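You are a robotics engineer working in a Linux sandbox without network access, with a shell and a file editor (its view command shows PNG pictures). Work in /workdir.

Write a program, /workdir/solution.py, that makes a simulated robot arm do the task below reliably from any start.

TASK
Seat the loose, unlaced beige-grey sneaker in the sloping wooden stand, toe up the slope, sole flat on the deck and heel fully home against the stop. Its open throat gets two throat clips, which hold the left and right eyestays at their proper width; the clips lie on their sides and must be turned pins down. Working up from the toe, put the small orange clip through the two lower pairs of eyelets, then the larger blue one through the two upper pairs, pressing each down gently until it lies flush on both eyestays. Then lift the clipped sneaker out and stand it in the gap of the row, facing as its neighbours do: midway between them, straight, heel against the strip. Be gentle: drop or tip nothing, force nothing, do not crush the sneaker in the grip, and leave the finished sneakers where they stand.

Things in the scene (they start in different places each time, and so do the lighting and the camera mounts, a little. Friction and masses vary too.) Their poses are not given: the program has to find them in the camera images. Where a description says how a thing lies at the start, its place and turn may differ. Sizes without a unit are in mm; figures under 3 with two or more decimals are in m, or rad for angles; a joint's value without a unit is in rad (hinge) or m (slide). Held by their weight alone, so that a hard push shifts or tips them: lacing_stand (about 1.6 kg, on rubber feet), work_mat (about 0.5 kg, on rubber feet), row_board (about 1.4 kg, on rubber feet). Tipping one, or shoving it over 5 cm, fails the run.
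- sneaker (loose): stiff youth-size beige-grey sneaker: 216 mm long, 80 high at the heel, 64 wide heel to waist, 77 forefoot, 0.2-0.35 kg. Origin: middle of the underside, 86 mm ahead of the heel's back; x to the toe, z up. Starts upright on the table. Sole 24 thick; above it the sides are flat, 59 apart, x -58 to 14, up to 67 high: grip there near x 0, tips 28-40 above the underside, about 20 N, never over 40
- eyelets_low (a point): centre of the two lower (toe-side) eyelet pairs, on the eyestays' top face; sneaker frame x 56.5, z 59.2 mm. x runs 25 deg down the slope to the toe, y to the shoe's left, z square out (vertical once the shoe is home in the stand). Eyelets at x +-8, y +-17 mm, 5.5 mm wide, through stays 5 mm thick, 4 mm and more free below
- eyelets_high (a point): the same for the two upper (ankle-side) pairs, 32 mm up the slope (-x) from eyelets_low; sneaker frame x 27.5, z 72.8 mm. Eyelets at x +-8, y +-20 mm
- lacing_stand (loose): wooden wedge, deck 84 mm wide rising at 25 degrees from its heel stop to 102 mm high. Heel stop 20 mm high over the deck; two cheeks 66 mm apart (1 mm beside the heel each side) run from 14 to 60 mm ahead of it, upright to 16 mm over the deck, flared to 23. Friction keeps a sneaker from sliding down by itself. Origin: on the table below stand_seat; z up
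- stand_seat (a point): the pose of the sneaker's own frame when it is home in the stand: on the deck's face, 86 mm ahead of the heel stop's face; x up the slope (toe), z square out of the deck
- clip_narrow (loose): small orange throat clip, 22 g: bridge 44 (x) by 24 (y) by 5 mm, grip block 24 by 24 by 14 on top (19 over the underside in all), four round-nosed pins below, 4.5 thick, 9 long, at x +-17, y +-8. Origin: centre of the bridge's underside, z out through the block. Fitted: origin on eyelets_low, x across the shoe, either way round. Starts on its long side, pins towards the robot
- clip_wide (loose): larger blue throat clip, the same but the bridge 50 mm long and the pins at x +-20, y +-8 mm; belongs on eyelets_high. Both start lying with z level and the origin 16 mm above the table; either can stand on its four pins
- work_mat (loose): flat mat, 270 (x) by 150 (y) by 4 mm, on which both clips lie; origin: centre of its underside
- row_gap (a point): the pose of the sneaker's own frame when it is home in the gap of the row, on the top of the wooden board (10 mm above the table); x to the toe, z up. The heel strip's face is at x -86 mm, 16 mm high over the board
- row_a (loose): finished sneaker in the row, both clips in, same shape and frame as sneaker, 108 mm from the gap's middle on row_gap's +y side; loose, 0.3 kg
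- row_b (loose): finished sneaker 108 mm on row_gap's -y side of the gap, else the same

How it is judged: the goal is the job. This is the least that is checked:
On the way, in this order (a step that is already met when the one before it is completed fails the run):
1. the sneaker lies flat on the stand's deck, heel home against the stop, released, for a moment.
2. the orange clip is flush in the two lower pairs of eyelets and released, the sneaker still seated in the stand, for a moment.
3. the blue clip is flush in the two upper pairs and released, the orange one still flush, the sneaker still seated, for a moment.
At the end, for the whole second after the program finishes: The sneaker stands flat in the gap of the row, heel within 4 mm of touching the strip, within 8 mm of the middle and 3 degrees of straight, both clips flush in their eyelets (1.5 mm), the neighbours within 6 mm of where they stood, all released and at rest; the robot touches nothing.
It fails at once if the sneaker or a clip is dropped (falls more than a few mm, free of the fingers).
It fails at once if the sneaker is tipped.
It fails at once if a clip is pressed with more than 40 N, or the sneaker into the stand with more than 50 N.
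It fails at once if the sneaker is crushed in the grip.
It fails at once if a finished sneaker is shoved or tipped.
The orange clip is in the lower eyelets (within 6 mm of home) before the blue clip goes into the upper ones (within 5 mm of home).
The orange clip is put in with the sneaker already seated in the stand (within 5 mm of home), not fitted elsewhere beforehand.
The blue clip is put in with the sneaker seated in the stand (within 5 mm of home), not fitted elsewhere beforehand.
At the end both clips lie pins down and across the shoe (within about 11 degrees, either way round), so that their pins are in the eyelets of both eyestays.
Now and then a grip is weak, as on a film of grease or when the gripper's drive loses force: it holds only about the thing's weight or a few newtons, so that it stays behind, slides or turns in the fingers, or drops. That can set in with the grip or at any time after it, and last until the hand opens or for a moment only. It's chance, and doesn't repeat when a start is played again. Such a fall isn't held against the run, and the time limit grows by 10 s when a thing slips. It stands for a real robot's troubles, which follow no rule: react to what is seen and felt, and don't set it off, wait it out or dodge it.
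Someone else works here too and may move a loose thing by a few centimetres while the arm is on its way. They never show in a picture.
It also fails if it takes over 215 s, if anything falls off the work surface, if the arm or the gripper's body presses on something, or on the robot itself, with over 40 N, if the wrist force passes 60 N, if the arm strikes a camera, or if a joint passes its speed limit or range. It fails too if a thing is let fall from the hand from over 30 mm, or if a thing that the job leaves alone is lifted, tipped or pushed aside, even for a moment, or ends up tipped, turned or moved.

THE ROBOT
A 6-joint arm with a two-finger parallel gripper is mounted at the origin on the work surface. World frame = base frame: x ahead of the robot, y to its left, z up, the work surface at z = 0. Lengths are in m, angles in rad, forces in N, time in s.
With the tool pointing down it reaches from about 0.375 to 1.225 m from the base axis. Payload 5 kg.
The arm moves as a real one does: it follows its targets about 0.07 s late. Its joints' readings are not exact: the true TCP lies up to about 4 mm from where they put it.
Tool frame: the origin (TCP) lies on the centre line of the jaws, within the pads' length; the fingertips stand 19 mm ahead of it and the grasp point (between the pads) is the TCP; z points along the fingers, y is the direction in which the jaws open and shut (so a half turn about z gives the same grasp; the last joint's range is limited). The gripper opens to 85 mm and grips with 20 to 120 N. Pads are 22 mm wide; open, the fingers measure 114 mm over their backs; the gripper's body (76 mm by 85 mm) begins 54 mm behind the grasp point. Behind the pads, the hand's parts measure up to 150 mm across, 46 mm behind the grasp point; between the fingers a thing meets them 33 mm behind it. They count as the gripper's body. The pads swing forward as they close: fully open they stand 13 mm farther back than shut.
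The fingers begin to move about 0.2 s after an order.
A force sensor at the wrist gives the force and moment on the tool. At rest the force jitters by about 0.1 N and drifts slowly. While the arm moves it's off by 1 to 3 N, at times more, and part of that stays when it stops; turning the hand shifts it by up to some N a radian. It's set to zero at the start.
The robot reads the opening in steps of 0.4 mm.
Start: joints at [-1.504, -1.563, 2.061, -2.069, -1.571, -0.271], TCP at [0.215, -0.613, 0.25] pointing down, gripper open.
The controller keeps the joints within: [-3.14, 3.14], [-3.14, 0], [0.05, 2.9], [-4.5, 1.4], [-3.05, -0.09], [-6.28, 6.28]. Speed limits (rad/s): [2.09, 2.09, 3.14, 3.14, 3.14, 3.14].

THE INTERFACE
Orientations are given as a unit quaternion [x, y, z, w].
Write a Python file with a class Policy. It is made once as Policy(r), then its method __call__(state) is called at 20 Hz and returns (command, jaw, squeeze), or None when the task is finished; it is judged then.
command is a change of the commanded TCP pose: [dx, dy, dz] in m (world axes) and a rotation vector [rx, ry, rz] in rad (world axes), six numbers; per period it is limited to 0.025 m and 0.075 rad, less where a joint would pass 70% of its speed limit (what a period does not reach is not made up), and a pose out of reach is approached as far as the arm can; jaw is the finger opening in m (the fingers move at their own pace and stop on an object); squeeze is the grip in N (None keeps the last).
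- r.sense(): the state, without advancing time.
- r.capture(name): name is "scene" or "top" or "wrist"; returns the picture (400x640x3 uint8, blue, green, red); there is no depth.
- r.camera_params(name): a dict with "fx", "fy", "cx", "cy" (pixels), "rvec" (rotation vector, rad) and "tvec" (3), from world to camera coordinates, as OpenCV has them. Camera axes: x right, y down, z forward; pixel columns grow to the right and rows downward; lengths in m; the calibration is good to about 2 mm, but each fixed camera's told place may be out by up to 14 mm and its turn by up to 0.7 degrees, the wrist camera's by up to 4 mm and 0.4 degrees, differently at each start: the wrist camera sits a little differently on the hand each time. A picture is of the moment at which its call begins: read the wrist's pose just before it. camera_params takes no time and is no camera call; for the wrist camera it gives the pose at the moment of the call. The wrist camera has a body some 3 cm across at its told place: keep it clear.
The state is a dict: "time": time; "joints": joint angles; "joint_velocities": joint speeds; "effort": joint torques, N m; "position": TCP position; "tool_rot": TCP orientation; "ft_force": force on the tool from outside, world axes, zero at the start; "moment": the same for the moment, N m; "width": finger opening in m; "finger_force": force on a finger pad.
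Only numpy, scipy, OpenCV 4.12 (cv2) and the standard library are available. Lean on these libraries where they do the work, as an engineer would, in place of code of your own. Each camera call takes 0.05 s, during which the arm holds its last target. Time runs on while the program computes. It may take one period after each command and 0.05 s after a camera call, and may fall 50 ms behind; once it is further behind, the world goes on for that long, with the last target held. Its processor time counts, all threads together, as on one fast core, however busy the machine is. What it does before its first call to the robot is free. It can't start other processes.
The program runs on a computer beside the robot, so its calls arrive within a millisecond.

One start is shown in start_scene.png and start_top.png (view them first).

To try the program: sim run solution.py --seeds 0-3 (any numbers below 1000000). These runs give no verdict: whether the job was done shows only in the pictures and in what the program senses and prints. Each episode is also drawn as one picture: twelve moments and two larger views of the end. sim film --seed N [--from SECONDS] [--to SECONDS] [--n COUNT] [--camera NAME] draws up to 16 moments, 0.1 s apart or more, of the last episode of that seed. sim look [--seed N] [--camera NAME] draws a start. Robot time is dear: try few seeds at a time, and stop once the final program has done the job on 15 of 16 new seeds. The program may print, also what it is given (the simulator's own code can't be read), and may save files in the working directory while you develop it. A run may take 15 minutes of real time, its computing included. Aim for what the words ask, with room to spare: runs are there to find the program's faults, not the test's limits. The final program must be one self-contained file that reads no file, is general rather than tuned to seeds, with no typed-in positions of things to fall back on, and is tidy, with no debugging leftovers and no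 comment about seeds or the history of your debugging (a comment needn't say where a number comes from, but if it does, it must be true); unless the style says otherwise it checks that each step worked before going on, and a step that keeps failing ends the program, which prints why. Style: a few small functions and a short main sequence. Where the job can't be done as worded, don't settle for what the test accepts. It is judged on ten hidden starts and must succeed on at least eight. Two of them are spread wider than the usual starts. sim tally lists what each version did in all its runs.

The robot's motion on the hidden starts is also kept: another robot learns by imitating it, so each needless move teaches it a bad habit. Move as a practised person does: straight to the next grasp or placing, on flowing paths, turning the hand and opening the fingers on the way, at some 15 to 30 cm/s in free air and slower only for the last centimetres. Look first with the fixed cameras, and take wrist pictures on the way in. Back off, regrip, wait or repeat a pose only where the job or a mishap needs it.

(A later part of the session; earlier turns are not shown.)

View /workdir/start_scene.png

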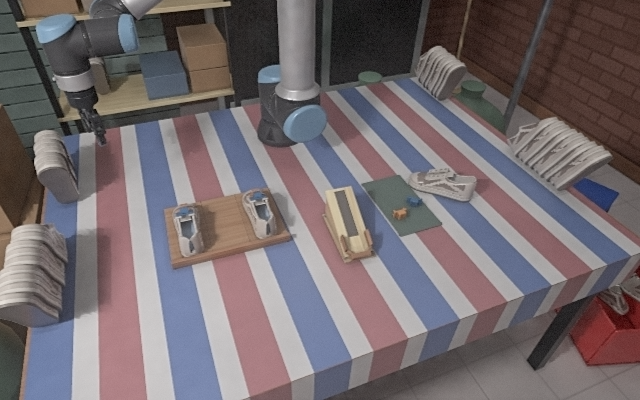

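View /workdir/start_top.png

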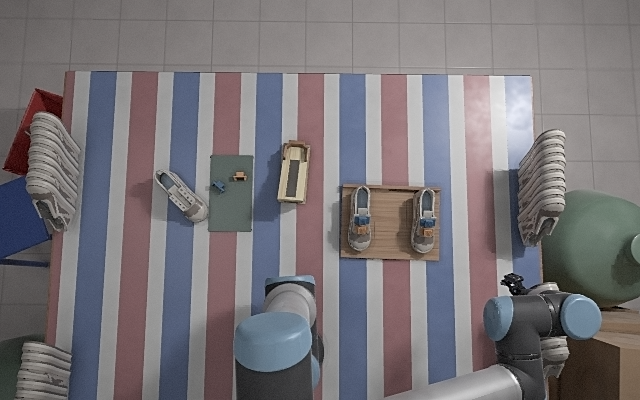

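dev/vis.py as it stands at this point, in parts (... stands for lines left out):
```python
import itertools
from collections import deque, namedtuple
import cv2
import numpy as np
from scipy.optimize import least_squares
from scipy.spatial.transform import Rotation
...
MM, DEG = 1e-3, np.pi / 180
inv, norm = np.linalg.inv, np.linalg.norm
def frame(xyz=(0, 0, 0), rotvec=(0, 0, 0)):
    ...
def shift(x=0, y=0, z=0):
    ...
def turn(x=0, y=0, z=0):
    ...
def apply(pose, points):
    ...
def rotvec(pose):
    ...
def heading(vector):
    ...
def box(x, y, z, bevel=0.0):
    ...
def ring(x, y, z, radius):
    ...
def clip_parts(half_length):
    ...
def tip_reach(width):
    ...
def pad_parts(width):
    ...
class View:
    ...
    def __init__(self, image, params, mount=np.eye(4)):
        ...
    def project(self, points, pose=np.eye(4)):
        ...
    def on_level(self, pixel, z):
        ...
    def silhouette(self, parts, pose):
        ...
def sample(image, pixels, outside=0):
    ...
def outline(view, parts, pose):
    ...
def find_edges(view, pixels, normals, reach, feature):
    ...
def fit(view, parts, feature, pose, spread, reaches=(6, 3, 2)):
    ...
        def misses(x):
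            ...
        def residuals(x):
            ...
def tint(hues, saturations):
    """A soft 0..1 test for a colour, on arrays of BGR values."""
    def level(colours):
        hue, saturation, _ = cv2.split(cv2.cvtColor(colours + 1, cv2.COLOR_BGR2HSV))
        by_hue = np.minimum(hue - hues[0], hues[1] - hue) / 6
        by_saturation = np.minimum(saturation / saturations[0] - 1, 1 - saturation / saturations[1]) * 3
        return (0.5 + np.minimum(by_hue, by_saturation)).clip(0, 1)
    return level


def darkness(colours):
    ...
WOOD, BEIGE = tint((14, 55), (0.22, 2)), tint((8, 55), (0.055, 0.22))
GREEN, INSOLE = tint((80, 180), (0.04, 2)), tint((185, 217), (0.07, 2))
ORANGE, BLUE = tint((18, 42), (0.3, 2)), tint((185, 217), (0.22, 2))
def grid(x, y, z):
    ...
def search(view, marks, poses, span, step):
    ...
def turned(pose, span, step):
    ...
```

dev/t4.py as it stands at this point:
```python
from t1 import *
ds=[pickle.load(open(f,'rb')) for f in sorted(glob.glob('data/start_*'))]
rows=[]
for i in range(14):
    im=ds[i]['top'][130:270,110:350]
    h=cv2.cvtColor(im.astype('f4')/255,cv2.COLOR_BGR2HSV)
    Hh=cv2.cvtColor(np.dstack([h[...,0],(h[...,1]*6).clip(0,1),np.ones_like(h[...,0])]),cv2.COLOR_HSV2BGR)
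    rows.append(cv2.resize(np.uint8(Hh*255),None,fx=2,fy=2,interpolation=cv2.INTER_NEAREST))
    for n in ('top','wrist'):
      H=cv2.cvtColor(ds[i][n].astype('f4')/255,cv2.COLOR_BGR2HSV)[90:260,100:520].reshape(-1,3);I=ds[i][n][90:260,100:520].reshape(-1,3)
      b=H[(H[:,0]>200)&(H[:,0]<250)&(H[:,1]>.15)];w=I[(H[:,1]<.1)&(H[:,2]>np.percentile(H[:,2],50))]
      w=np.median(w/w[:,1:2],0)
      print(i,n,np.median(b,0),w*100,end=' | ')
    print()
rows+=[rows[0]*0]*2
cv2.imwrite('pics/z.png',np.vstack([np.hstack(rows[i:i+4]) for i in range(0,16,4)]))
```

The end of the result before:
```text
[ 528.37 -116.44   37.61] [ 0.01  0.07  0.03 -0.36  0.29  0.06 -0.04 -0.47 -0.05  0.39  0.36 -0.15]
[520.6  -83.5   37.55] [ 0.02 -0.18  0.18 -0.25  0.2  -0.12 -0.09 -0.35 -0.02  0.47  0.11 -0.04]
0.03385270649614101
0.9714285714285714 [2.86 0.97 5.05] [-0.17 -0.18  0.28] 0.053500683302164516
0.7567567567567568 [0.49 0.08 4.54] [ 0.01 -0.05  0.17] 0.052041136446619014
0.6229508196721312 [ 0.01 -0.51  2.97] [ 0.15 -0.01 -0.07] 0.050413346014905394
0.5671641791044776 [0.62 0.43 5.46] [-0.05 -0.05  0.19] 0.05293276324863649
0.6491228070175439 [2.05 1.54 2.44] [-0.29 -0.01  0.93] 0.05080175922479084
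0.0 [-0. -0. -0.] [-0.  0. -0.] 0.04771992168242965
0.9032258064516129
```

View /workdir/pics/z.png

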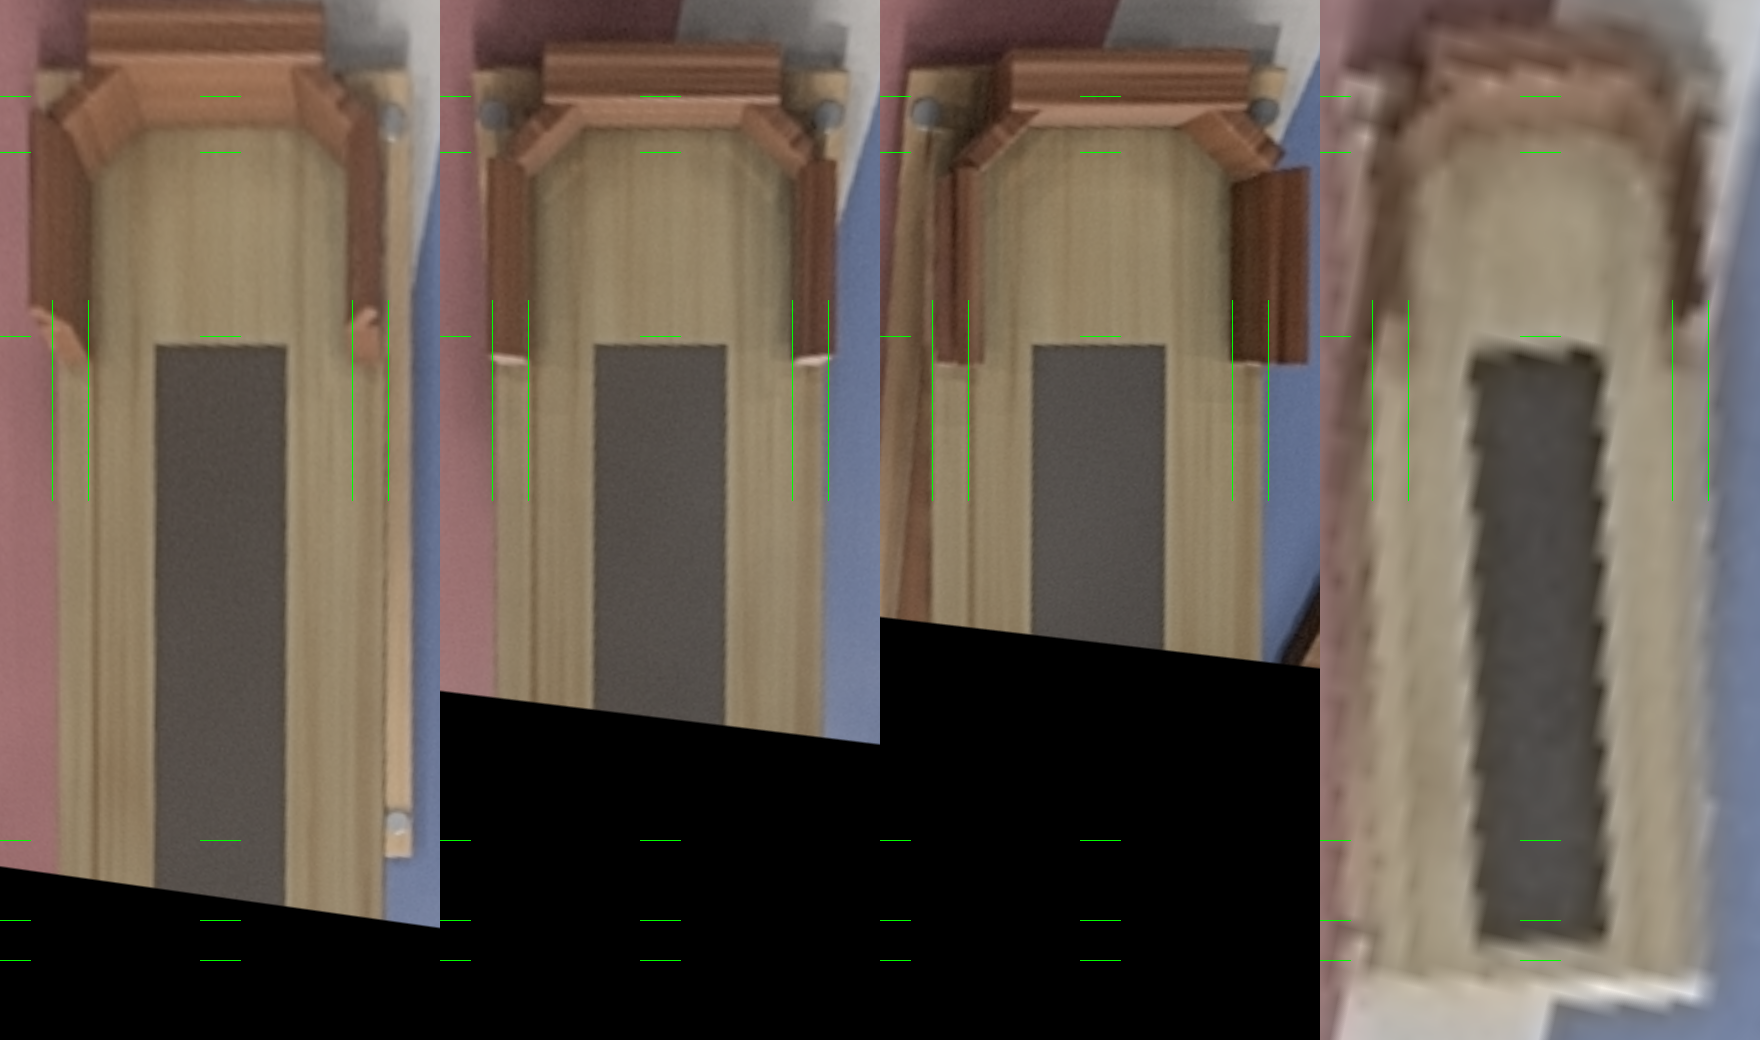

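```bash
cd /workdir; cat > solution.py <<'E'
"""Seat a sneaker in the lacing stand, fit its two throat clips and stand it in the row.

The fixed cameras give rough poses; wrist pictures taken on the way in refine them by fitting
outlines of known parts, and the last millimetres of every placing go by touch. A clip is taken
with the hand leaning at about 45 degrees, so that half a turn of the wrist brings it pins down.
Poses are 4x4 matrices; motions are generators that yield one command per period.
"""
import itertools
from collections import deque, namedtuple

import cv2
import numpy as np
from scipy.optimize import least_squares
from scipy.spatial.transform import Rotation

cv2.setNumThreads(1)
inv, norm = np.linalg.inv, np.linalg.norm
MM, DEG, PERIOD = 1e-3, np.pi / 180, 0.05


class Mishap(Exception):
    """A step did not work out; the message says why."""


# ---------------------------------------------------------------- geometry

def frame(xyz=(0, 0, 0), rotvec=(0, 0, 0)):
    pose = np.eye(4)
    pose[:3, :3] = cv2.Rodrigues(np.array(rotvec, float))[0]
    pose[:3, 3] = xyz
    return pose


def shift(x=0, y=0, z=0):
    return frame((x, y, z))


def turn(x=0, y=0, z=0):
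    return frame(rotvec=(x, y, z))


def apply(pose, points):
    return points @ pose[:3, :3].T + pose[:3, 3]


def rotation(pose):
    return Rotation.from_matrix(pose[:3, :3]).as_rotvec()


def heading(vector):
    return np.arctan2(vector[1], vector[0])


def upright(pose):
    """The world's axes at the pose's origin."""
    return shift(*pose[:3, 3])


def apart(a, b):
    return norm(a[:3, 3] - b[:3, 3])


def differs(a, b, distance, angle):
    return apart(a, b) > distance or norm(rotation(inv(a) @ b)) > angle


def grid(x, y, z):
    """All combinations of coordinates given in mm."""
    return np.array(list(itertools.product(x, y, z)), float) * MM


def box(x, y, z, bevel=0.0):
    corners = grid(x, y, z)
    inward = np.sign(corners.mean(0) - corners) * bevel * MM
    return np.unique(np.vstack([corners + inward * keep for keep in 1 - np.eye(3)]), axis=0)


def ring(x, y, z, radius):
    angles = np.arange(16) * np.pi / 8
    return np.c_[x + radius * np.cos(angles), y + radius * np.sin(angles), np.full(16, z)] * MM


# ---------------------------------------------------------------- colours

def tint(hues, saturations):
    """A soft 0..1 test for a colour, on arrays of BGR values."""
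    def level(colours):
        hue, saturation, _ = cv2.split(cv2.cvtColor(colours + 1, cv2.COLOR_BGR2HSV))
        by_hue = np.minimum(hue - hues[0], hues[1] - hue) / 6
        by_saturation = np.minimum(saturation / saturations[0] - 1, 1 - saturation / saturations[1]) * 3
        return (0.5 + np.minimum(by_hue, by_saturation)).clip(0, 1)
    return level


def dent(size, least, most):
    """A soft 0..1 test for being darker than the surroundings within size pixels."""
    def level(image):
        grey = cv2.blur(cv2.cvtColor(image, cv2.COLOR_BGR2GRAY), (3, 3)).astype(np.uint8)
        around = cv2.morphologyEx(grey, cv2.MORPH_CLOSE, np.ones((size, size), np.uint8))
        return ((1 - least - (grey + np.float32(1)) / (around + np.float32(1))) / (most - least)).clip(0, 1)
    return level


def darkness(colours):
    return np.maximum.reduce(cv2.split(colours)) / -60


WOOD, BEIGE = tint((12, 55), (0.2, 2)), tint((8, 55), (0.04, 0.24))
GREEN, INSOLE = tint((80, 185), (0.04, 2)), tint((185, 217), (0.07, 2))
ORANGE, BLUE = tint((18, 42), (0.33, 2)), tint((185, 217), (0.22, 2))
HOLE, STRIP = dent(21, 0.05, 0.35), dent(75, 0.2, 0.4)

# ---------------------------------------------------------------- the things

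# marks: (colour test, weight, points) for a rough search; shapes: (colour test, convex parts) for an exact fit
Model = namedtuple("Model", "name marks shapes")
Clip = namedtuple("Clip", "model colour half_length home")

SLOPE, SEAT_HEIGHT, MAT_TOP, BOARD_TOP = 25 * DEG, 49 * MM, 4 * MM, 10 * MM


def make_clip(name, colour, half_length, x, z):
    ends = (5 - half_length, half_length - 5)
    bridge = box((-half_length, half_length), (-12, 12), (0, 5), 0.5)
    block = box((-12, 12), (-12, 12), (4, 19), 0.6)
    pins = [np.vstack([ring(a, b, *level) for level in ((0, 2.25), (-6.8, 2.25), (-8.2, 1.7), (-9, 0.5))])
            for a in ends for b in (-8, 8)]
    inside = np.vstack([grid((2 - half_length, half_length - 2), (-10, 0, 10), (2.5,)),
                        grid((-10, 10), (-10, 10), (2.5, 17)), grid(ends, (-8, 8), (-7,))])
    model = Model(name, [(colour, 1, inside)], [(colour, [bridge, block] + pins)])
    return Clip(model, colour, half_length, frame((x * MM, 0, z * MM), (0, SLOPE, 0)) @ turn(z=90 * DEG))


CLIPS = (make_clip("orange clip", ORANGE, 22, 56.5, 59.2), make_clip("blue clip", BLUE, 25, 27.5, 72.8))


def throat(fitted, offsets=(0,)):
    """The throats of sneakers standing side by side, with so many clips fitted."""
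    marks, shapes = [], []
    for (index, clip), y in itertools.product(enumerate(CLIPS), offsets):
        home, ends = shift(y=y) @ clip.home, (5 - clip.half_length, clip.half_length - 5)
        if index < fitted:
            tops = np.vstack([grid((-9, 9), (-9, 9), (19,)), grid((ends[0] - 2, ends[1] + 2), (-9, 9), (5,))])
            marks.append((clip.colour, 1, apply(home, tops)))
            shapes.append((clip.colour, [apply(home, part) for part in clip.model.shapes[0][1][:2]]))
        else:
            between = apply(home, grid(ends, (-14, 0, 14), (0,)))
            marks += [(HOLE, 1, apply(home, grid(ends, (-8, 8), (0,)))), (HOLE, -1, between), (BEIGE, 0.3, between)]
            shapes.append((darkness, [apply(home, ring(a, b, 0, 2.75)) for a in ends for b in (-8, 8)]))
    return Model("sneaker", marks, shapes)


THROATS = [throat(fitted) for fitted in range(3)]
SNEAKER = Model("sneaker", [
    (BEIGE, 2, np.vstack([grid((0,), (-20, 0, 20), (70,)), grid((85, 100, 115), (-20, 0, 20), (38,))])),
    (INSOLE, 1.5, grid((-55, -45, -35), (-5, 5), (35,))),
    (BEIGE, -1, np.vstack([grid((-60, 0, 60, 110), (-52, 52), (20,)), grid((145,), (-15, 15), (20,))]))], [])
STAND = Model("stand", [
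    (WOOD, 1, grid((-65, -40, -10, 20, 50, 80), (-25, 25), (0,))),
    (STRIP, 1, grid((-24, 0, 25, 50, 80), (-11, 11), (0,))),
    (WOOD, 0.5, grid((-38, -55), (-11, 11), (0,))), (STRIP, -0.5, grid((-38, -55), (-11, 11), (0,))),
    (STRIP, -0.5, grid((-10, 20, 50, 80), (-25, 25), (0,)))],
    [(darkness, [box((-30.5, 119.5), (-17, 17), (0,))])])
NEIGHBOURS = throat(2, (-0.108, 0.108))._replace(name="row")
ROW = Model("row", NEIGHBOURS.marks + [
    (WOOD, 2, grid((-70, 20, 110), (-50, 0, 50), (0,))), (INSOLE, 2, grid((-55, -35), (-108, 108), (35,))),
    (BEIGE, 2, grid((95, 115), (-120, -96, 96, 120), (38,)))], [])
MAT = Model("mat", [
    (GREEN, 1, grid((-125, -60, 0, 60, 125), (-65, 0, 65), (4,))),
    (GREEN, -1, np.vstack([grid((-100, 0, 100), (-85, 85), (4,)), grid((-145, 145), (-50, 0, 50), (4,))]))], [])

# Boxes (x, y and z extents in mm) that hold each thing
SNEAKER_BULK = [((-87, 131), (-39, 39), (0, 45)), ((-87, 85), (-32, 32), (0, 80)), ((15, 80), (-26, 26), (0, 96))]
STAND_BULK = [((-100, 132), (-48, 48), (-110, 0)), ((-100, -25), (-48, 48), (0, 24))]
BOARD_BULK = [((-100, 150), (-160, 160), (-10, 0)), ((-100, -86), (-160, 160), (0, 16))]
CLIP_BULK = [((-25, 25), (-12, 12), (-9, 19))]
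HAND_BULK = [((-11, 11), (-34, 34), (-30, 17)), ((-19, 19), (-68, 68), (-70, -30)), ((-40, 40), (-44, 44), (-160, -54)),
             ((50, 86), (-36, 0), (-142, -106)), ((-58, 58), (-58, 58), (-330, -160))]


def skin(bulk):
    """Points spread through boxes."""
    return np.vstack([grid(*(np.linspace(a, b, 2 + (b - a) // 35) for a, b in extents)) for extents in bulk])


def tip_reach(width):
    """How far the fingertips stand ahead of the TCP at this opening, in mm."""
    return np.interp(width / MM, (0, 24, 45, 60, 72, 85), (18.7, 18.4, 16.3, 13.4, 10, 5))


def pads(width):
    tip, half = tip_reach(width), width / MM / 2
    profile = [(side * (7 + 4 * np.cos(a)), tip - 4 + 4 * np.sin(a)) for side in (-1, 1) for a in np.arange(4) * 30 * DEG]
    profile += [(-11, tip - 37), (11, tip - 37)]
    return [np.array([(x, side * y, z) for x, z in profile for y in (half, half + 6.5)]) * MM for side in (-1, 1)]


def fingers(width):
    tip, half = tip_reach(width), width / MM / 2
    backs = [box((-8, 8), (side * half, side * (half + 14)), (tip - 40, tip - 2)) for side in (-1, 1)]
    links = [box((-14, 14), (side * (half + 1), side * 70), (tip - 70, tip - 37)) for side in (-1, 1)]
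    return pads(width) + backs + links


# ---------------------------------------------------------------- seeing

class View:
    """A picture, the camera that took it, and a mask of what to ignore in it."""

    def __init__(self, image, focal, centre, from_world):
        self.image, self.focal, self.centre, self.from_world = image.astype(np.float32), focal, centre, from_world
        self.hidden = np.zeros(image.shape[:2], np.uint8)
        self.levels = {}

    def level(self, test):
        if test not in self.levels:
            self.levels[test] = test(self.image)
        return self.levels[test] * (1 - self.hidden)

    def project(self, points, pose):
        local = apply(self.from_world @ pose, points)
        return local[:, :2] / np.maximum(local[:, 2:], 0.01) * self.focal + self.centre

    def silhouette(self, parts, pose):
        mask = np.zeros_like(self.hidden)
        for part in parts:
            cv2.fillConvexPoly(mask, cv2.convexHull(np.int32(self.project(part, pose) * 16)), 1, shift=4)
        return mask

    def hide(self, parts, pose):
        self.hidden |= cv2.dilate(self.silhouette(parts, pose), np.ones((5, 5), np.uint8))


def capture(robot, name, mount=np.eye(4)):
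    lens = robot.camera_params(name)
    return View(robot.capture(name), np.array([lens["fx"], lens["fy"]]), np.array([lens["cx"], lens["cy"]]),
                mount @ frame(lens["tvec"], lens["rvec"]))


def sample(image, pixels, outside=0):
    values = cv2.remap(image, np.float32(pixels).reshape(len(pixels), -1, 2), None, cv2.INTER_LINEAR, borderValue=outside)
    return values.reshape(pixels.shape[:-1] + image.shape[2:])


def search(view, marks, pose, pivot, span, step, swing, notch):
    """Slide the pose in the pivot's xy plane and turn it about its z until the marks best meet their colours."""
    levels = {test: view.level(test) for test, _, _ in marks}
    total = sum(max(weight, 0) for _, weight, _ in marks)
    for _ in range(2):
        slides = np.mgrid[-span:span + step / 2:step, -span:span + step / 2:step].reshape(2, -1).T @ pivot[:3, :2].T
        poses = [pivot @ turn(z=angle) @ inv(pivot) @ pose for angle in np.arange(-swing, swing + notch / 2, notch)]
        seen_slides = np.float32(slides @ view.from_world[:3, :3].T)
        scores = np.zeros((len(poses), len(slides)))
        for (score, candidate), (test, weight, points) in itertools.product(zip(scores, poses), marks):
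            local = np.float32(apply(view.from_world @ candidate, points))
            x, y, z = (local[:, None, i] + seen_slides[:, i] for i in range(3))
            columns, rows = (a / z.clip(0.01) * float(f) + float(c) for a, f, c in zip((x, y), view.focal, view.centre))
            score += weight / total * cv2.remap(levels[test], columns, rows, cv2.INTER_LINEAR).mean(0)
        best = np.argwhere(scores >= scores.max() - 1e-3)
        i, j = best[len(best) // 2]
        pose, pivot = shift(*slides[j]) @ poses[i], shift(*slides[j]) @ pivot
        span, step, swing, notch = step, step / 3, notch, notch / 3
    return pose, scores.max()


def outline(view, parts, pose, body):
    """Points on the visible outline of convex parts of a body, and their outward normals in the picture."""
    points, normals = [], []
    for part in parts:
        pixels = view.project(part, pose)
        hull = cv2.convexHull(np.float32(pixels), returnPoints=False)[:, 0]
        hull = np.append(hull, hull[0])
        sides = np.diff(pixels[hull], axis=0)
        lengths = norm(sides, axis=1) + 1e-9
        run = np.append(0, np.cumsum(lengths))
        stations = np.linspace(0, run[-1], int(np.clip(run[-1] / 3, 16, 250)), endpoint=False)
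        points.append(np.stack([np.interp(stations, run, axis) for axis in part[hull].T], 1))
        normals.append((sides[:, ::-1] * (1, -1) / lengths[:, None])[np.searchsorted(run, stations, "right") - 1])
    points, normals = np.vstack(points), np.vstack(normals)
    pixels = view.project(points, pose)
    keep = (sample(body, pixels + 2.5 * normals) == 0) & (sample(view.hidden, pixels, 1) == 0)
    return points[keep], normals[keep]


def find_edges(view, pixels, normals, reach, test):
    """Along each normal, the sharpest step out of the tested colour within reach pixels, and a 0..1 trust in it."""
    steps = np.arange(-reach - 2.5, reach + 2.6, 0.5)
    colours = cv2.blur(sample(view.image, pixels[:, None] + steps[:, None] * normals[:, None], (np.nan,) * 3), (3, 1))
    level = test(colours)
    jump = np.nan_to_num(norm(colours[:, 5:-3] - colours[:, 3:-5], axis=2))
    peak = (jump[:, 1:-1] >= jump[:, :-2]) & (jump[:, 1:-1] >= jump[:, 2:])
    strength = peak * jump[:, 1:-1] * np.nan_to_num(level[:, :-10] - level[:, 10:]).clip(0)
    rows, best = np.arange(len(pixels)), strength.argmax(1)
    before, at, after = (jump[rows, best + i] for i in range(3))
    offsets = steps[best + 5] + (0.25 * (after - before) / (2 * at - before - after + 1e-6)).clip(-0.25, 0.25)
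    return pixels + offsets[:, None] * normals, (strength[rows, best] / 5).clip(0, 1)


def fit(view, shapes, pose, pivot, spread, reaches=(6, 3, 2)):
    """Pull a pose onto the picture's edges, given its spread in the pivot's axes. Also: the share of outline matched."""
    def moved(x):
        return pivot @ frame(x[:3], x[3:]) @ from_pivot

    def misses(x):
        return ((view.project(points, moved(x)) - edges) * normals).sum(1)

    def residuals(x):
        miss = misses(x)
        return np.r_[trust * miss / np.sqrt(0.25 + np.abs(miss) * 4 / reach), x / spread]

    change, from_pivot = np.zeros(6), inv(pivot) @ pose
    for reach in reaches:
        current, found = moved(change), []
        body = view.silhouette([part for _, parts in shapes for part in parts], current)
        for test, parts in shapes:
            points, normals = outline(view, parts, current, body)
            if len(points):
                found.append((points, normals, *find_edges(view, view.project(points, current), normals, reach, test)))
        if sum(len(group[0]) for group in found) < 20:
            return pose, 0.0
        points, normals, edges, trust = map(np.concatenate, zip(*found))
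        change = least_squares(residuals, change, x_scale=spread, method="lm", xtol=1e-3, ftol=1e-3).x
    return moved(change), np.mean((np.abs(misses(change)) < 1) & (trust > 0.5))


RESTING = np.r_[5 * MM, 5 * MM, 2 * MM, 0.25 * DEG, 0.25 * DEG, 5 * DEG]
GRIPPED = np.r_[2 * MM, 2 * MM, 0.7 * MM, 0.4 * DEG, 0.4 * DEG, 2 * DEG]


def track(view, model, pose, span=0.055, swing=20 * DEG):
    """The exact pose of a resting thing near where it was thought to be, or None."""
    rough, score = search(view, model.marks, pose, upright(pose), span, 2.5 * MM, swing, 5 * DEG)
    exact, matched = fit(view, model.shapes, rough, upright(rough), RESTING)
    return exact if score > 0.45 and matched > 0.5 else None


def track_held(view, model, pose, hand):
    """The exact pose of a thing that may have slid or turned between the pads, or None."""
    pivot = hand @ turn(x=90 * DEG)
    exact, matched = fit(view, model.shapes, pose, pivot, GRIPPED)
    if matched < 0.6:
        rough, _ = search(view, model.marks, pose, pivot, 0.02, 2 * MM, 30 * DEG, 3 * DEG)
        exact, matched = fit(view, model.shapes, rough, pivot, GRIPPED * (1, 1, 1, 1, 1, 3))
    return exact if matched > 0.5 else None


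ON_SIDE = shift(z=12 * MM) @ turn(z=90 * DEG) @ turn(x=90 * DEG)
ON_PINS, ON_BACK = shift(z=9 * MM), shift(z=19 * MM) @ turn(x=np.pi)


def spot_clip(view, clip, near, radius, lies):
    """The rough pose of a loose clip: the way of lying whose silhouette is most like a patch of its colour nearby."""
    level, parts, size = view.level(clip.colour), clip.model.shapes[0][1], 48
    _, labels, stats, centres = cv2.connectedComponentsWithStats(np.uint8(level > 0.5))
    camera, middle = inv(view.from_world), np.array([[0, 0, 6 * MM]])
    rays = np.c_[(centres - view.centre) / view.focal, np.ones(len(centres))] @ camera[:3, :3].T
    depths = (MAT_TOP + 14 * MM - camera[2, 3]) / rays[:, 2]
    spots = camera[:3, 3] + rays * depths[:, None]
    areas = stats[:, cv2.CC_STAT_AREA] * (depths / view.focal[0] / MM) ** 2
    ranges = np.where((areas > 350) & (areas < 2200), norm(spots[:, :2] - near[:2, 3], axis=1), np.inf)
    best, best_score = None, 0
    for label in [i for i in np.argsort(ranges)[:3] if ranges[i] < radius]:
        zoom = size * depths[label] / view.focal[0] / 0.075
        pixels = (np.dstack(np.mgrid[:size, :size][::-1]) - size / 2) / zoom + centres[label]
        patch = sample(level * (labels == label), pixels)
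        small = View(patch, view.focal * zoom, (view.centre - centres[label]) * zoom + size / 2, view.from_world)
        for lie, yaw in itertools.product(lies, np.arange(-180, 180, 12) * DEG):
            pose = shift(z=MAT_TOP) @ turn(z=yaw) @ lie
            pose = shift(*(spots[label] - apply(pose, middle)[0])[:2]) @ pose
            drawn = cv2.GaussianBlur(np.float32(small.silhouette(parts, pose)), (0, 0), 1.3 * zoom)
            scores = cv2.matchTemplate(np.pad(patch, 3), drawn, cv2.TM_CCOEFF_NORMED)
            if scores.max() > best_score:
                best, best_score = pose, scores.max()
    return best, best_score


# ---------------------------------------------------------------- moving

FAST, EASY, SLOW, TURN_RATE, OPEN = 0.28, 0.16, 0.07, 1.35, 0.085
FLIP = turn(x=np.pi)
SMOOTHING = np.hanning(10)[1:-1] / np.hanning(10).sum()


def to_polar(pose):
    """Radius, bearing and height of the TCP, the hand's lean (two angles) and its spin."""
    axis = -pose[:3, 2]
    lean = np.array([-axis[1], axis[0]]) / np.sinc(np.arccos(np.clip(axis[2], -1, 1)) / np.pi)
    spin = heading((inv(turn(*lean)) @ pose)[:3, 0])
    return np.r_[norm(pose[:2, 3]), heading(pose[:3, 3]), pose[2, 3], lean, spin]


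def from_polar(p):
    return frame((p[0] * np.cos(p[1]), p[0] * np.sin(p[1]), p[2]), (p[3], p[4], 0)) @ turn(z=p[5]) @ FLIP


def polar_near(pose, start):
    """The pose in polar form, with the least spin from start that the last joint's range allows."""
    p = to_polar(pose)
    spins = p[5] + 2 * np.pi * np.arange(-1, 2)
    p[5] = min(spins[np.abs(spins - p[1] + 0.3) < 5.4], key=lambda spin: abs(spin - start[5]))
    return p


class Arm:
    """Smooth motion: a lead point runs from goal to goal and the commanded pose is its moving average."""

    def __init__(self, robot):
        self.robot, self.state = robot, robot.sense()
        self.jaw, self.squeeze, self.mount = OPEN, 25, np.eye(4)
        self.held_width = None
        self.lead = to_polar(self.hand)
        self.restart(self.hand)

    @property
    def hand(self):
        return frame(self.state["position"], Rotation.from_quat(self.state["tool_rot"]).as_rotvec())

    @property
    def force(self):
        return np.array(self.state["ft_force"])

    def restart(self, pose):
        self.sent, self.lead = pose, polar_near(pose, self.lead)
        self.trail = deque([self.lead] * len(SMOOTHING), len(SMOOTHING))

    def tick(self, count=1):
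        for _ in range(count):
            self.trail.append(self.lead)
            before, self.sent = self.sent, from_polar(SMOOTHING @ np.array(self.trail))
            yield np.r_[self.sent[:3, 3] - before[:3, 3], rotation(self.sent @ inv(before))], self.jaw, self.squeeze
            if self.held_width and self.state["width"] < self.held_width - 6 * MM:
                self.held_width = None
                raise Mishap("the fingers lost their hold")

    def move(self, pose, speed=FAST, until=0.0):
        """Head for a pose. Returns in full flow, when the lead is there or the hand is within until of it."""
        goal, share = polar_near(pose, self.lead), 0
        while share < 1 and apart(self.hand, pose) >= until:
            way = goal - self.lead
            duration = max(norm(way[:3] * (1, self.lead[0], 1)) / speed, norm(way[3:]) / TURN_RATE)
            share = PERIOD / max(duration, PERIOD)
            self.lead = self.lead + share * way
            yield from self.tick()

    def settle(self):
        yield from self.tick(len(SMOOTHING))

    def press(self, axes, direction, force, travel, zero, speed=0.012, lean=(0, 0, 0)):
        """Creep along a direction (in the given axes) until pushed back by force, giving way to the sides."""
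        along, lean, start = axes[:3, :3] @ direction, axes[:3, :3] @ lean, self.sent
        for _ in range(120):
            felt = self.force - zero
            push = -felt @ along
            if push > 0.8 * force:
                return True
            if (self.sent[:3, 3] - start[:3, 3]) @ along > travel:
                break
            side = felt + push * along + lean
            give = side * max(0, 1 - 0.7 / max(norm(side), 1e-6)) * 0.03 * MM
            step = along * speed * PERIOD * np.clip(1 - push / force, 0.2, 1) + give.clip(-0.3 * MM, 0.3 * MM)
            self.lead = polar_near(shift(*step) @ self.sent, self.lead)
            self.trail.extend([self.lead] * len(SMOOTHING))
            yield from self.tick()
        return False

    def grip(self, width, squeeze):
        """Come to rest and close on a thing of this width."""
        yield from self.tick(4)
        self.jaw, self.squeeze, widths = 0.0, squeeze, []
        while len(widths) < 7 or (np.ptp(widths[-3:]) > 0.5 * MM and len(widths) < 40):
            yield from self.tick()
            widths.append(self.state["width"])
        if abs(widths[-1] - width) > 4 * MM:
            raise Mishap(f"the fingers closed to {widths[-1] / MM:.0f} mm instead of {width / MM:.0f}")
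        self.held_width = widths[-1]

    def release(self, jaw):
        self.jaw, self.held_width = jaw, None
        for _ in range(30):
            yield from self.tick()
            if self.state["width"] > jaw - 6 * MM:
                break

    def look(self):
        """A wrist picture with the fingers masked out."""
        self.state = self.robot.sense()
        view = capture(self.robot, "wrist", self.mount)
        view.hide(fingers(self.state["width"]), self.hand)
        return view

    def calibrate(self):
        """Find how the wrist camera sits on the hand from where it sees the pads."""
        view, hand, shapes = capture(self.robot, "wrist"), self.hand, [(darkness, pads(self.state["width"]))]
        view.hidden[335:] = 1
        spread = np.r_[3 * MM, 3 * MM, 3 * MM, 0.02 * DEG, 0.02 * DEG, 0.2 * DEG]
        fits = [fit(view, shapes, hand @ shift(*guess), hand, spread, (6, 4, 2)) for guess in grid((-2, 2), (-2, 2), (0,))]
        seen, _ = max(fits, key=lambda result: result[1])
        self.mount = view.from_world @ seen @ inv(view.from_world @ hand)


# ---------------------------------------------------------------- the job

SNEAKER_GRASP = shift(z=50 * MM) @ FLIP
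HAND_SKIN = skin(HAND_BULK)


def clip_grasp(lean, camera_side):
    """The hand on a clip's block, leaning from its z towards its y, the pads just clear of the bridge and far side."""
    y = -9.5 + 18.5 * np.sin(lean) + 11 * np.cos(lean)
    z = 7.5 + 18.5 * np.cos(lean) + 11 * np.sin(lean)
    return shift(0, y * MM, z * MM) @ turn(x=-lean) @ turn(z=camera_side * 90 * DEG) @ FLIP


class Job:
    """What is known of the scene, and the steps of the work."""

    def __init__(self, robot):
        self.robot, self.arm = robot, Arm(robot)
        self.fitted, self.load, self.in_hand = 0, None, None
        self.sneaker = self.seat = self.gap = self.mat = None
        self.clips = {}

    def survey(self):
        view = capture(self.robot, "top")
        self.gap = self.find(view, ROW, shift(z=BOARD_TOP))
        view.hide([box((-110, 160), (-170, 170), (0, 60))], self.gap)
        self.seat = self.find(view, STAND, shift(z=SEAT_HEIGHT) @ turn(y=-SLOPE))
        view.hide([box((-100, 132), (-45, 45), (-20, 5))], self.seat)
        self.sneaker, self.mat = self.find(view, SNEAKER, np.eye(4)), self.find(view, MAT, np.eye(4))
        view.hidden |= 1 - view.silhouette([box((-150, 150), (-85, 85), (0, 25))], self.mat)
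        for index, clip in enumerate(CLIPS):
            self.clips[index], _ = spot_clip(view, clip, self.mat, 0.2, [ON_SIDE])
            if self.clips[index] is None:
                raise Mishap(f"the {clip.model.name} is not on the mat")

    @staticmethod
    def find(view, model, lie):
        """Search the whole of the table that the arm can reach."""
        middle = shift(x=0.75)
        pose, score = search(view, model.marks, middle @ lie, middle, 0.7, 10 * MM, np.pi, 10 * DEG)
        if score < 0.4:
            raise Mishap(f"the {model.name} is nowhere to be seen")
        return pose

    def clearance(self, hands):
        """The least gap between the hand, with its load, and the things around it."""
        things = [(self.seat, STAND_BULK), (self.gap, BOARD_BULK)]
        things += [(self.gap @ shift(y=y), SNEAKER_BULK) for y in (-0.108, 0.108)]
        things += [(pose, CLIP_BULK) for pose in self.clips.values()]
        things += [(self.sneaker, SNEAKER_BULK)] * (self.sneaker is not None)
        body = HAND_SKIN if self.load is None else np.vstack([HAND_SKIN, apply(self.in_hand, skin(self.load))])
        points = np.vstack([apply(hand, body) for hand in hands])
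        gaps = []
        for pose, bulk in things:
            local = apply(inv(pose), points)
            for low, high in np.transpose(bulk, (0, 2, 1)) * MM:
                gaps.append(norm(local - local.clip(low, high), axis=1).min())
        return min(gaps)

    def travel(self, pose, until=0.0):
        """Go to a pose, arching over whatever is in the way."""
        start = self.arm.lead
        goal = polar_near(pose, start)
        margin = min(0.02, 0.8 * self.clearance([from_polar(start), pose]))
        for rise in np.arange(0, 0.2, 0.02):
            vias = np.linspace(start, goal, 6)[[1, 4]] + (0, 0, rise, 0, 0, 0)
            path = np.vstack([np.linspace(a, b, 5) for a, b in zip([start, *vias], [*vias, goal])])
            if self.clearance(map(from_polar, path)) >= margin:
                break
        for via in vias[:2 if rise else 0]:
            yield from self.arm.move(from_polar(via))
        yield from self.arm.move(pose, until=until)

    def home_in(self, pose, stations, see, name):
        """Pass through the hand poses stations(pose), correcting the pose with a picture at each."""
        for index in range(len(stations(pose))):
            for _ in range(4):
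                station = stations(pose)[index]
                yield from self.arm.move(station, EASY) if index else self.travel(station)
                before, seen = pose, see(self.arm.look(), pose)
                pose = pose if seen is None else seen
                if seen is not None and not differs(before, pose, (25 if index == 0 else 5) * MM, (25 if index == 0 else 6) * DEG):
                    break
                if seen is None and index == 0:
                    break
            else:
                raise Mishap(f"the {name} is not where it was")
        return pose

    def check_hold(self, view, model):
        """Measure how the load sits in the hand."""
        hand = self.arm.hand
        pose = track_held(view, model, hand @ self.in_hand, hand)
        if pose is None:
            raise Mishap(f"the {model.name} has slipped")
        self.in_hand = inv(hand) @ pose

    def holding_at(self, pose):
        return pose @ inv(self.in_hand)

    def let_go(self, jaw):
        pose, self.load = self.arm.hand @ self.in_hand, None
        yield from self.arm.release(jaw)
        return pose

    def pick_sneaker(self, lift):
        arm, model = self.arm, THROATS[self.fitted]
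        arm.jaw = OPEN
        self.sneaker = yield from self.home_in(
            self.sneaker, lambda pose: [pose @ shift(z=z) @ SNEAKER_GRASP for z in (0.11, 0.055)],
            lambda view, pose: track(view, model, pose), model.name)
        yield from arm.move(self.sneaker @ SNEAKER_GRASP, 0.12)
        yield from arm.grip(59 * MM, 25)
        start, self.sneaker = self.sneaker, None
        self.load, self.in_hand = SNEAKER_BULK, inv(arm.hand) @ start
        yield from arm.move(self.holding_at(start @ shift(*lift)), 0.12)
        self.check_hold(arm.look(), model)

    def look_past_sneaker(self, model, pose):
        """With the sneaker in hand: check the hold, and look for a thing beside it."""
        view = self.arm.look()
        self.check_hold(view, THROATS[self.fitted])
        view.hide([box((-87, 131), (-38, 38), (0, 30), 12), box((-87, 80), (-30, 30), (0, 75))], self.arm.hand @ self.in_hand)
        return track(view, model, pose)

    def nest_sneaker(self, home):
        """Lower the sneaker just ahead of its place, draw the heel back to the stop and set the sole down."""
        arm = self.arm
        yield from arm.move(self.holding_at(home @ shift(x=6 * MM, z=28 * MM)), EASY)
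        self.check_hold(arm.look(), THROATS[self.fitted])
        yield from arm.move(self.holding_at(home @ shift(x=5 * MM, z=4 * MM)), 0.05)
        yield from arm.settle()
        zero = arm.force
        if not (yield from arm.press(home, (-1, 0, 0), 4, 12 * MM, zero)):
            raise Mishap("the heel did not meet its stop")
        if not (yield from arm.press(home, (0, 0, -1), 9, 12 * MM, zero, lean=(-2, 0, 0))):
            raise Mishap("the sole did not come down")
        self.sneaker = yield from self.let_go(OPEN)
        yield from arm.move(arm.sent @ shift(z=-0.075), EASY)
        self.sneaker = track(arm.look(), THROATS[self.fitted], self.sneaker, 0.01)
        if self.sneaker is None or differs(self.sneaker, home, 5 * MM, 3 * DEG):
            raise Mishap("the sneaker is not home")

    def seat_sneaker(self):
        arm = self.arm
        side = np.sign((inv(self.seat) @ self.sneaker)[1, 3])
        yield from self.pick_sneaker((0, 0, 0.055))
        yield from self.travel(self.holding_at(self.seat @ shift(0.01, side * 0.13, 0.055)))
        seen = False
        for distance in (0.125, 0.085):
            yield from arm.move(self.holding_at(self.seat @ shift(0.008, 0, 0.045)), EASY, distance)
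            seat = self.look_past_sneaker(STAND, self.seat)
            if seat is not None:
                self.seat, seen = seat, True
        if not seen:
            raise Mishap("the stand is not where it was")
        yield from arm.move(self.holding_at(self.seat @ shift(0.008, 0, 0.045)), EASY)
        yield from self.nest_sneaker(self.seat)

    def choose_grasp(self, index):
        """The grasp on a loose clip that has room and needs the least turning."""
        options = []
        for lean, side in itertools.product((47, 55, 62), (1, -1)):
            grasp = clip_grasp(lean * DEG, side)
            hand = self.clips[index] @ grasp
            room = self.clearance([hand, hand @ shift(z=-0.05), shift(z=0.04) @ hand])
            spin = abs(polar_near(hand, self.arm.lead)[5] - self.arm.lead[5])
            options.append((spin + lean * DEG + 1000 * max(0, 0.012 - room), len(options), grasp))
        return min(options)[2]

    def see_clip(self, view, clip, pose):
        view.hide([box((-100, 132), (-45, 45), (-20, 25))], self.seat)
        rough, _ = spot_clip(view, clip, pose, 0.08, [ON_SIDE])
        if rough is None:
            return None
        exact, matched = fit(view, clip.model.shapes, rough, upright(rough), RESTING * (1, 1, 1, 1, 1, 2), (9, 5, 3, 2))
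        return exact if matched > 0.5 else None

    def pick_clip(self, index):
        arm, clip = self.arm, CLIPS[index]
        pose = self.clips.pop(index)
        self.clips[index] = pose
        keep = self.clips
        self.clips = {index: pose}
        self.clips[index] = pose
        grasp = None
        self.clips = keep
        grasp = yield from self.plan_pick(index)

    def fit_clip(self, index):
        arm, clip = self.arm, CLIPS[index]
        pose = self.clips.pop(index)
        grasp = self.choose_grasp(pose)
        arm.jaw = 0.04
        pose = yield from self.home_in(
            pose, lambda at: [shift(z=up) @ at @ grasp @ shift(z=-back) for up, back in ((0.04, 0.07), (0.005, 0.03))],
            lambda view, at: self.see_clip(view, clip, at), clip.model.name)
        yield from arm.move(pose @ grasp, SLOW)
        yield from arm.grip(24 * MM, 40)
        self.load, self.in_hand = CLIP_BULK, inv(arm.hand) @ pose
        self.in_hand[1, 3] = 0
        yield from arm.move(shift(z=0.04) @ arm.sent, EASY)
        self.check_hold(arm.look(), clip.model)

        def see(view, sneaker):
            self.check_hold(view, clip.model)
            view.hide(clip.model.shapes[0][1], arm.hand @ self.in_hand)
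            return track(view, THROATS[index], sneaker)

        camera_over_clip = grasp[2, 0] > 0
        offsets = ((0, 0.05, 0.06), (0, 0.035, 0.03)) if camera_over_clip else ((0, 0, 0.065), (0, 0, 0.035))
        self.sneaker = yield from self.home_in(
            self.sneaker, lambda at: [self.holding_at(at @ clip.home @ shift(*offset)) for offset in offsets], see, "sneaker")
        home = self.sneaker @ clip.home
        yield from arm.move(self.holding_at(home @ shift(z=20 * MM)), 0.1)
        yield from arm.move(self.holding_at(home @ shift(z=12 * MM)), 0.04)
        yield from arm.settle()
        yield from arm.press(home, (0, 0, -1), 7, 16 * MM, arm.force)
        self.check_hold(arm.look(), clip.model)
        if (inv(home) @ arm.hand @ self.in_hand)[2, 3] > 2.5 * MM:
            raise Mishap(f"the pins of the {clip.model.name} missed the eyelets")
        yield from self.let_go(0.04)
        self.fitted += 1
        yield from arm.move(shift(z=0.04) @ arm.sent @ shift(z=-0.03), EASY)
        arm.look()

    def shelve_sneaker(self):
        arm = self.arm
        yield from self.pick_sneaker((0.012, 0, 0.045))
        yield from self.travel(self.holding_at(self.gap @ shift(0.008, 0, 0.12)))
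        yield from arm.move(self.holding_at(self.gap @ shift(0.008, 0, 0.10)), SLOW)
        gap = self.look_past_sneaker(NEIGHBOURS, self.gap)
        if gap is None:
            raise Mishap("the row is not where it was")
        self.gap = gap
        yield from arm.move(self.holding_at(self.gap @ shift(0.008, 0, 0.085)), EASY)
        yield from self.nest_sneaker(self.gap)
        yield from arm.settle()

    def run(self):
        try:
            self.survey()
            self.arm.calibrate()
            yield from self.seat_sneaker()
            yield from self.fit_clip(0)
            yield from self.fit_clip(1)
            yield from self.shelve_sneaker()
        except Mishap as why:
            print("Stopped:", why)


class Policy:
    def __init__(self, r):
        self.job = Job(r)
        self.commands = self.job.run()

    def __call__(self, state):
        self.job.arm.state = state
        return next(self.commands, None)
E
python3 - <<'E'
import re
s=open('/workdir/solution.py').read()
a=s.index("    def pick_clip");b=s.index("    def fit_clip")
s=s[:a]+s[b:]
s=s.replace("def choose_grasp(self, index)","def choose_grasp(self, pose)").replace("hand = self.clips[index] @ grasp","hand = pose @ grasp")
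open('/workdir/solution.py','w').write(s)
E
cat > dev/u.py <<'E'
import sys;sys.path.insert(0,'/workdir')
from solution import *
import solution as S
import pickle,glob,time
np.set_printoptions(precision=2,suppress=True,linewidth=170)
def hand(st): return frame(st['position'],Rotation.from_quat(st['tool_rot']).as_rotvec())
class Fake:
    def __init__(s,d): s.d=d
    def sense(s): return s.d['state']
    def capture(s,n): return s.d[n]
    def camera_params(s,n): return s.d[n+'_p']
def draw(v,shapes,pose,k=3,im=None,col=(0,255,0)):
    if im is None: im=cv2.resize(v.image.astype('u1'),None,fx=k,fy=k,interpolation=cv2.INTER_CUBIC)
    if pose is None: return im
    body=v.silhouette([p for _,ps in shapes for p in ps],pose)
    for _,parts in shapes:
        p,n=outline(v,parts,pose,body)
        for u in v.project(p,pose): cv2.circle(im,tuple(np.int32(((u+.5)*k-.5)*16)),10,col,-1,shift=4)
    return im
def tile(ims,n,f='pics/z.png'):
    ims=list(ims)
    while len(ims)%n: ims.append(ims[0]*0)
    cv2.imwrite('/workdir/'+f,np.vstack([np.hstack(ims[i:i+n]) for i in range(0,len(ims),n)]))
def crop(im,c,w,h):
    x=int(np.clip(c[0]-w/2,0,im.shape[1]-w));y=int(np.clip(c[1]-h/2,0,im.shape[0]-h));return im[y:y+h,x:x+w].copy()
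E
cat > dev/t8.py <<'E'
from u import *
out=[];os=S.search
def sp(*a):
    r=os(*a);print('%.2f'%r[1],end=' ');return r
S.search=sp
for f in sorted(glob.glob('data/start_*')):
    d=pickle.load(open(f,'rb'));j=Job(Fake(d));t=time.time();j.survey();t1=time.time();j.arm.calibrate();v=capture(j.robot,'top')
    print('t',round(t1-t,2),round(time.time()-t1,2),np.array([heading(j.clips[i][:3,2])/DEG for i in(0,1)]),j.arm.mount[:3,3]/MM)
    im=draw(v,STAND.shapes,j.seat,4);draw(v,NEIGHBOURS.shapes,j.gap,4,im);draw(v,THROATS[0].shapes,j.sneaker,4,im)
    for i in(0,1): draw(v,CLIPS[i].model.shapes,j.clips[i],4,im)
    out.append(np.hstack([crop(im,v.project(np.zeros((1,3)),P)[0]*4,w,240) for P,w in((j.sneaker@shift(.03,0,.05),240),(j.seat@shift(.04),150),(j.gap@shift(.04,.108,.06),150),(j.clips[0],110),(j.clips[1],110))]))
tile(out,2)
E
python3 dev/t8.py
```

View /workdir/pics/z.png

```text
0.69 0.78 0.99 0.93 
Traceback (most recent call last):
  File "/workdir/dev/t8.py", line 7, in <module>
    d=pickle.load(open(f,'rb'));j=Job(Fake(d));t=time.time();j.survey();t1=time.time();j.arm.calibrate();v=capture(j.robot,'top')
                                                             ~~~~~~~~^^
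  File "/workdir/solution.py", line 534, in survey
    raise Mishap(f"the {clip.model.name} is not on the mat")
solution.Mishap: the orange clip is not on the mat
```

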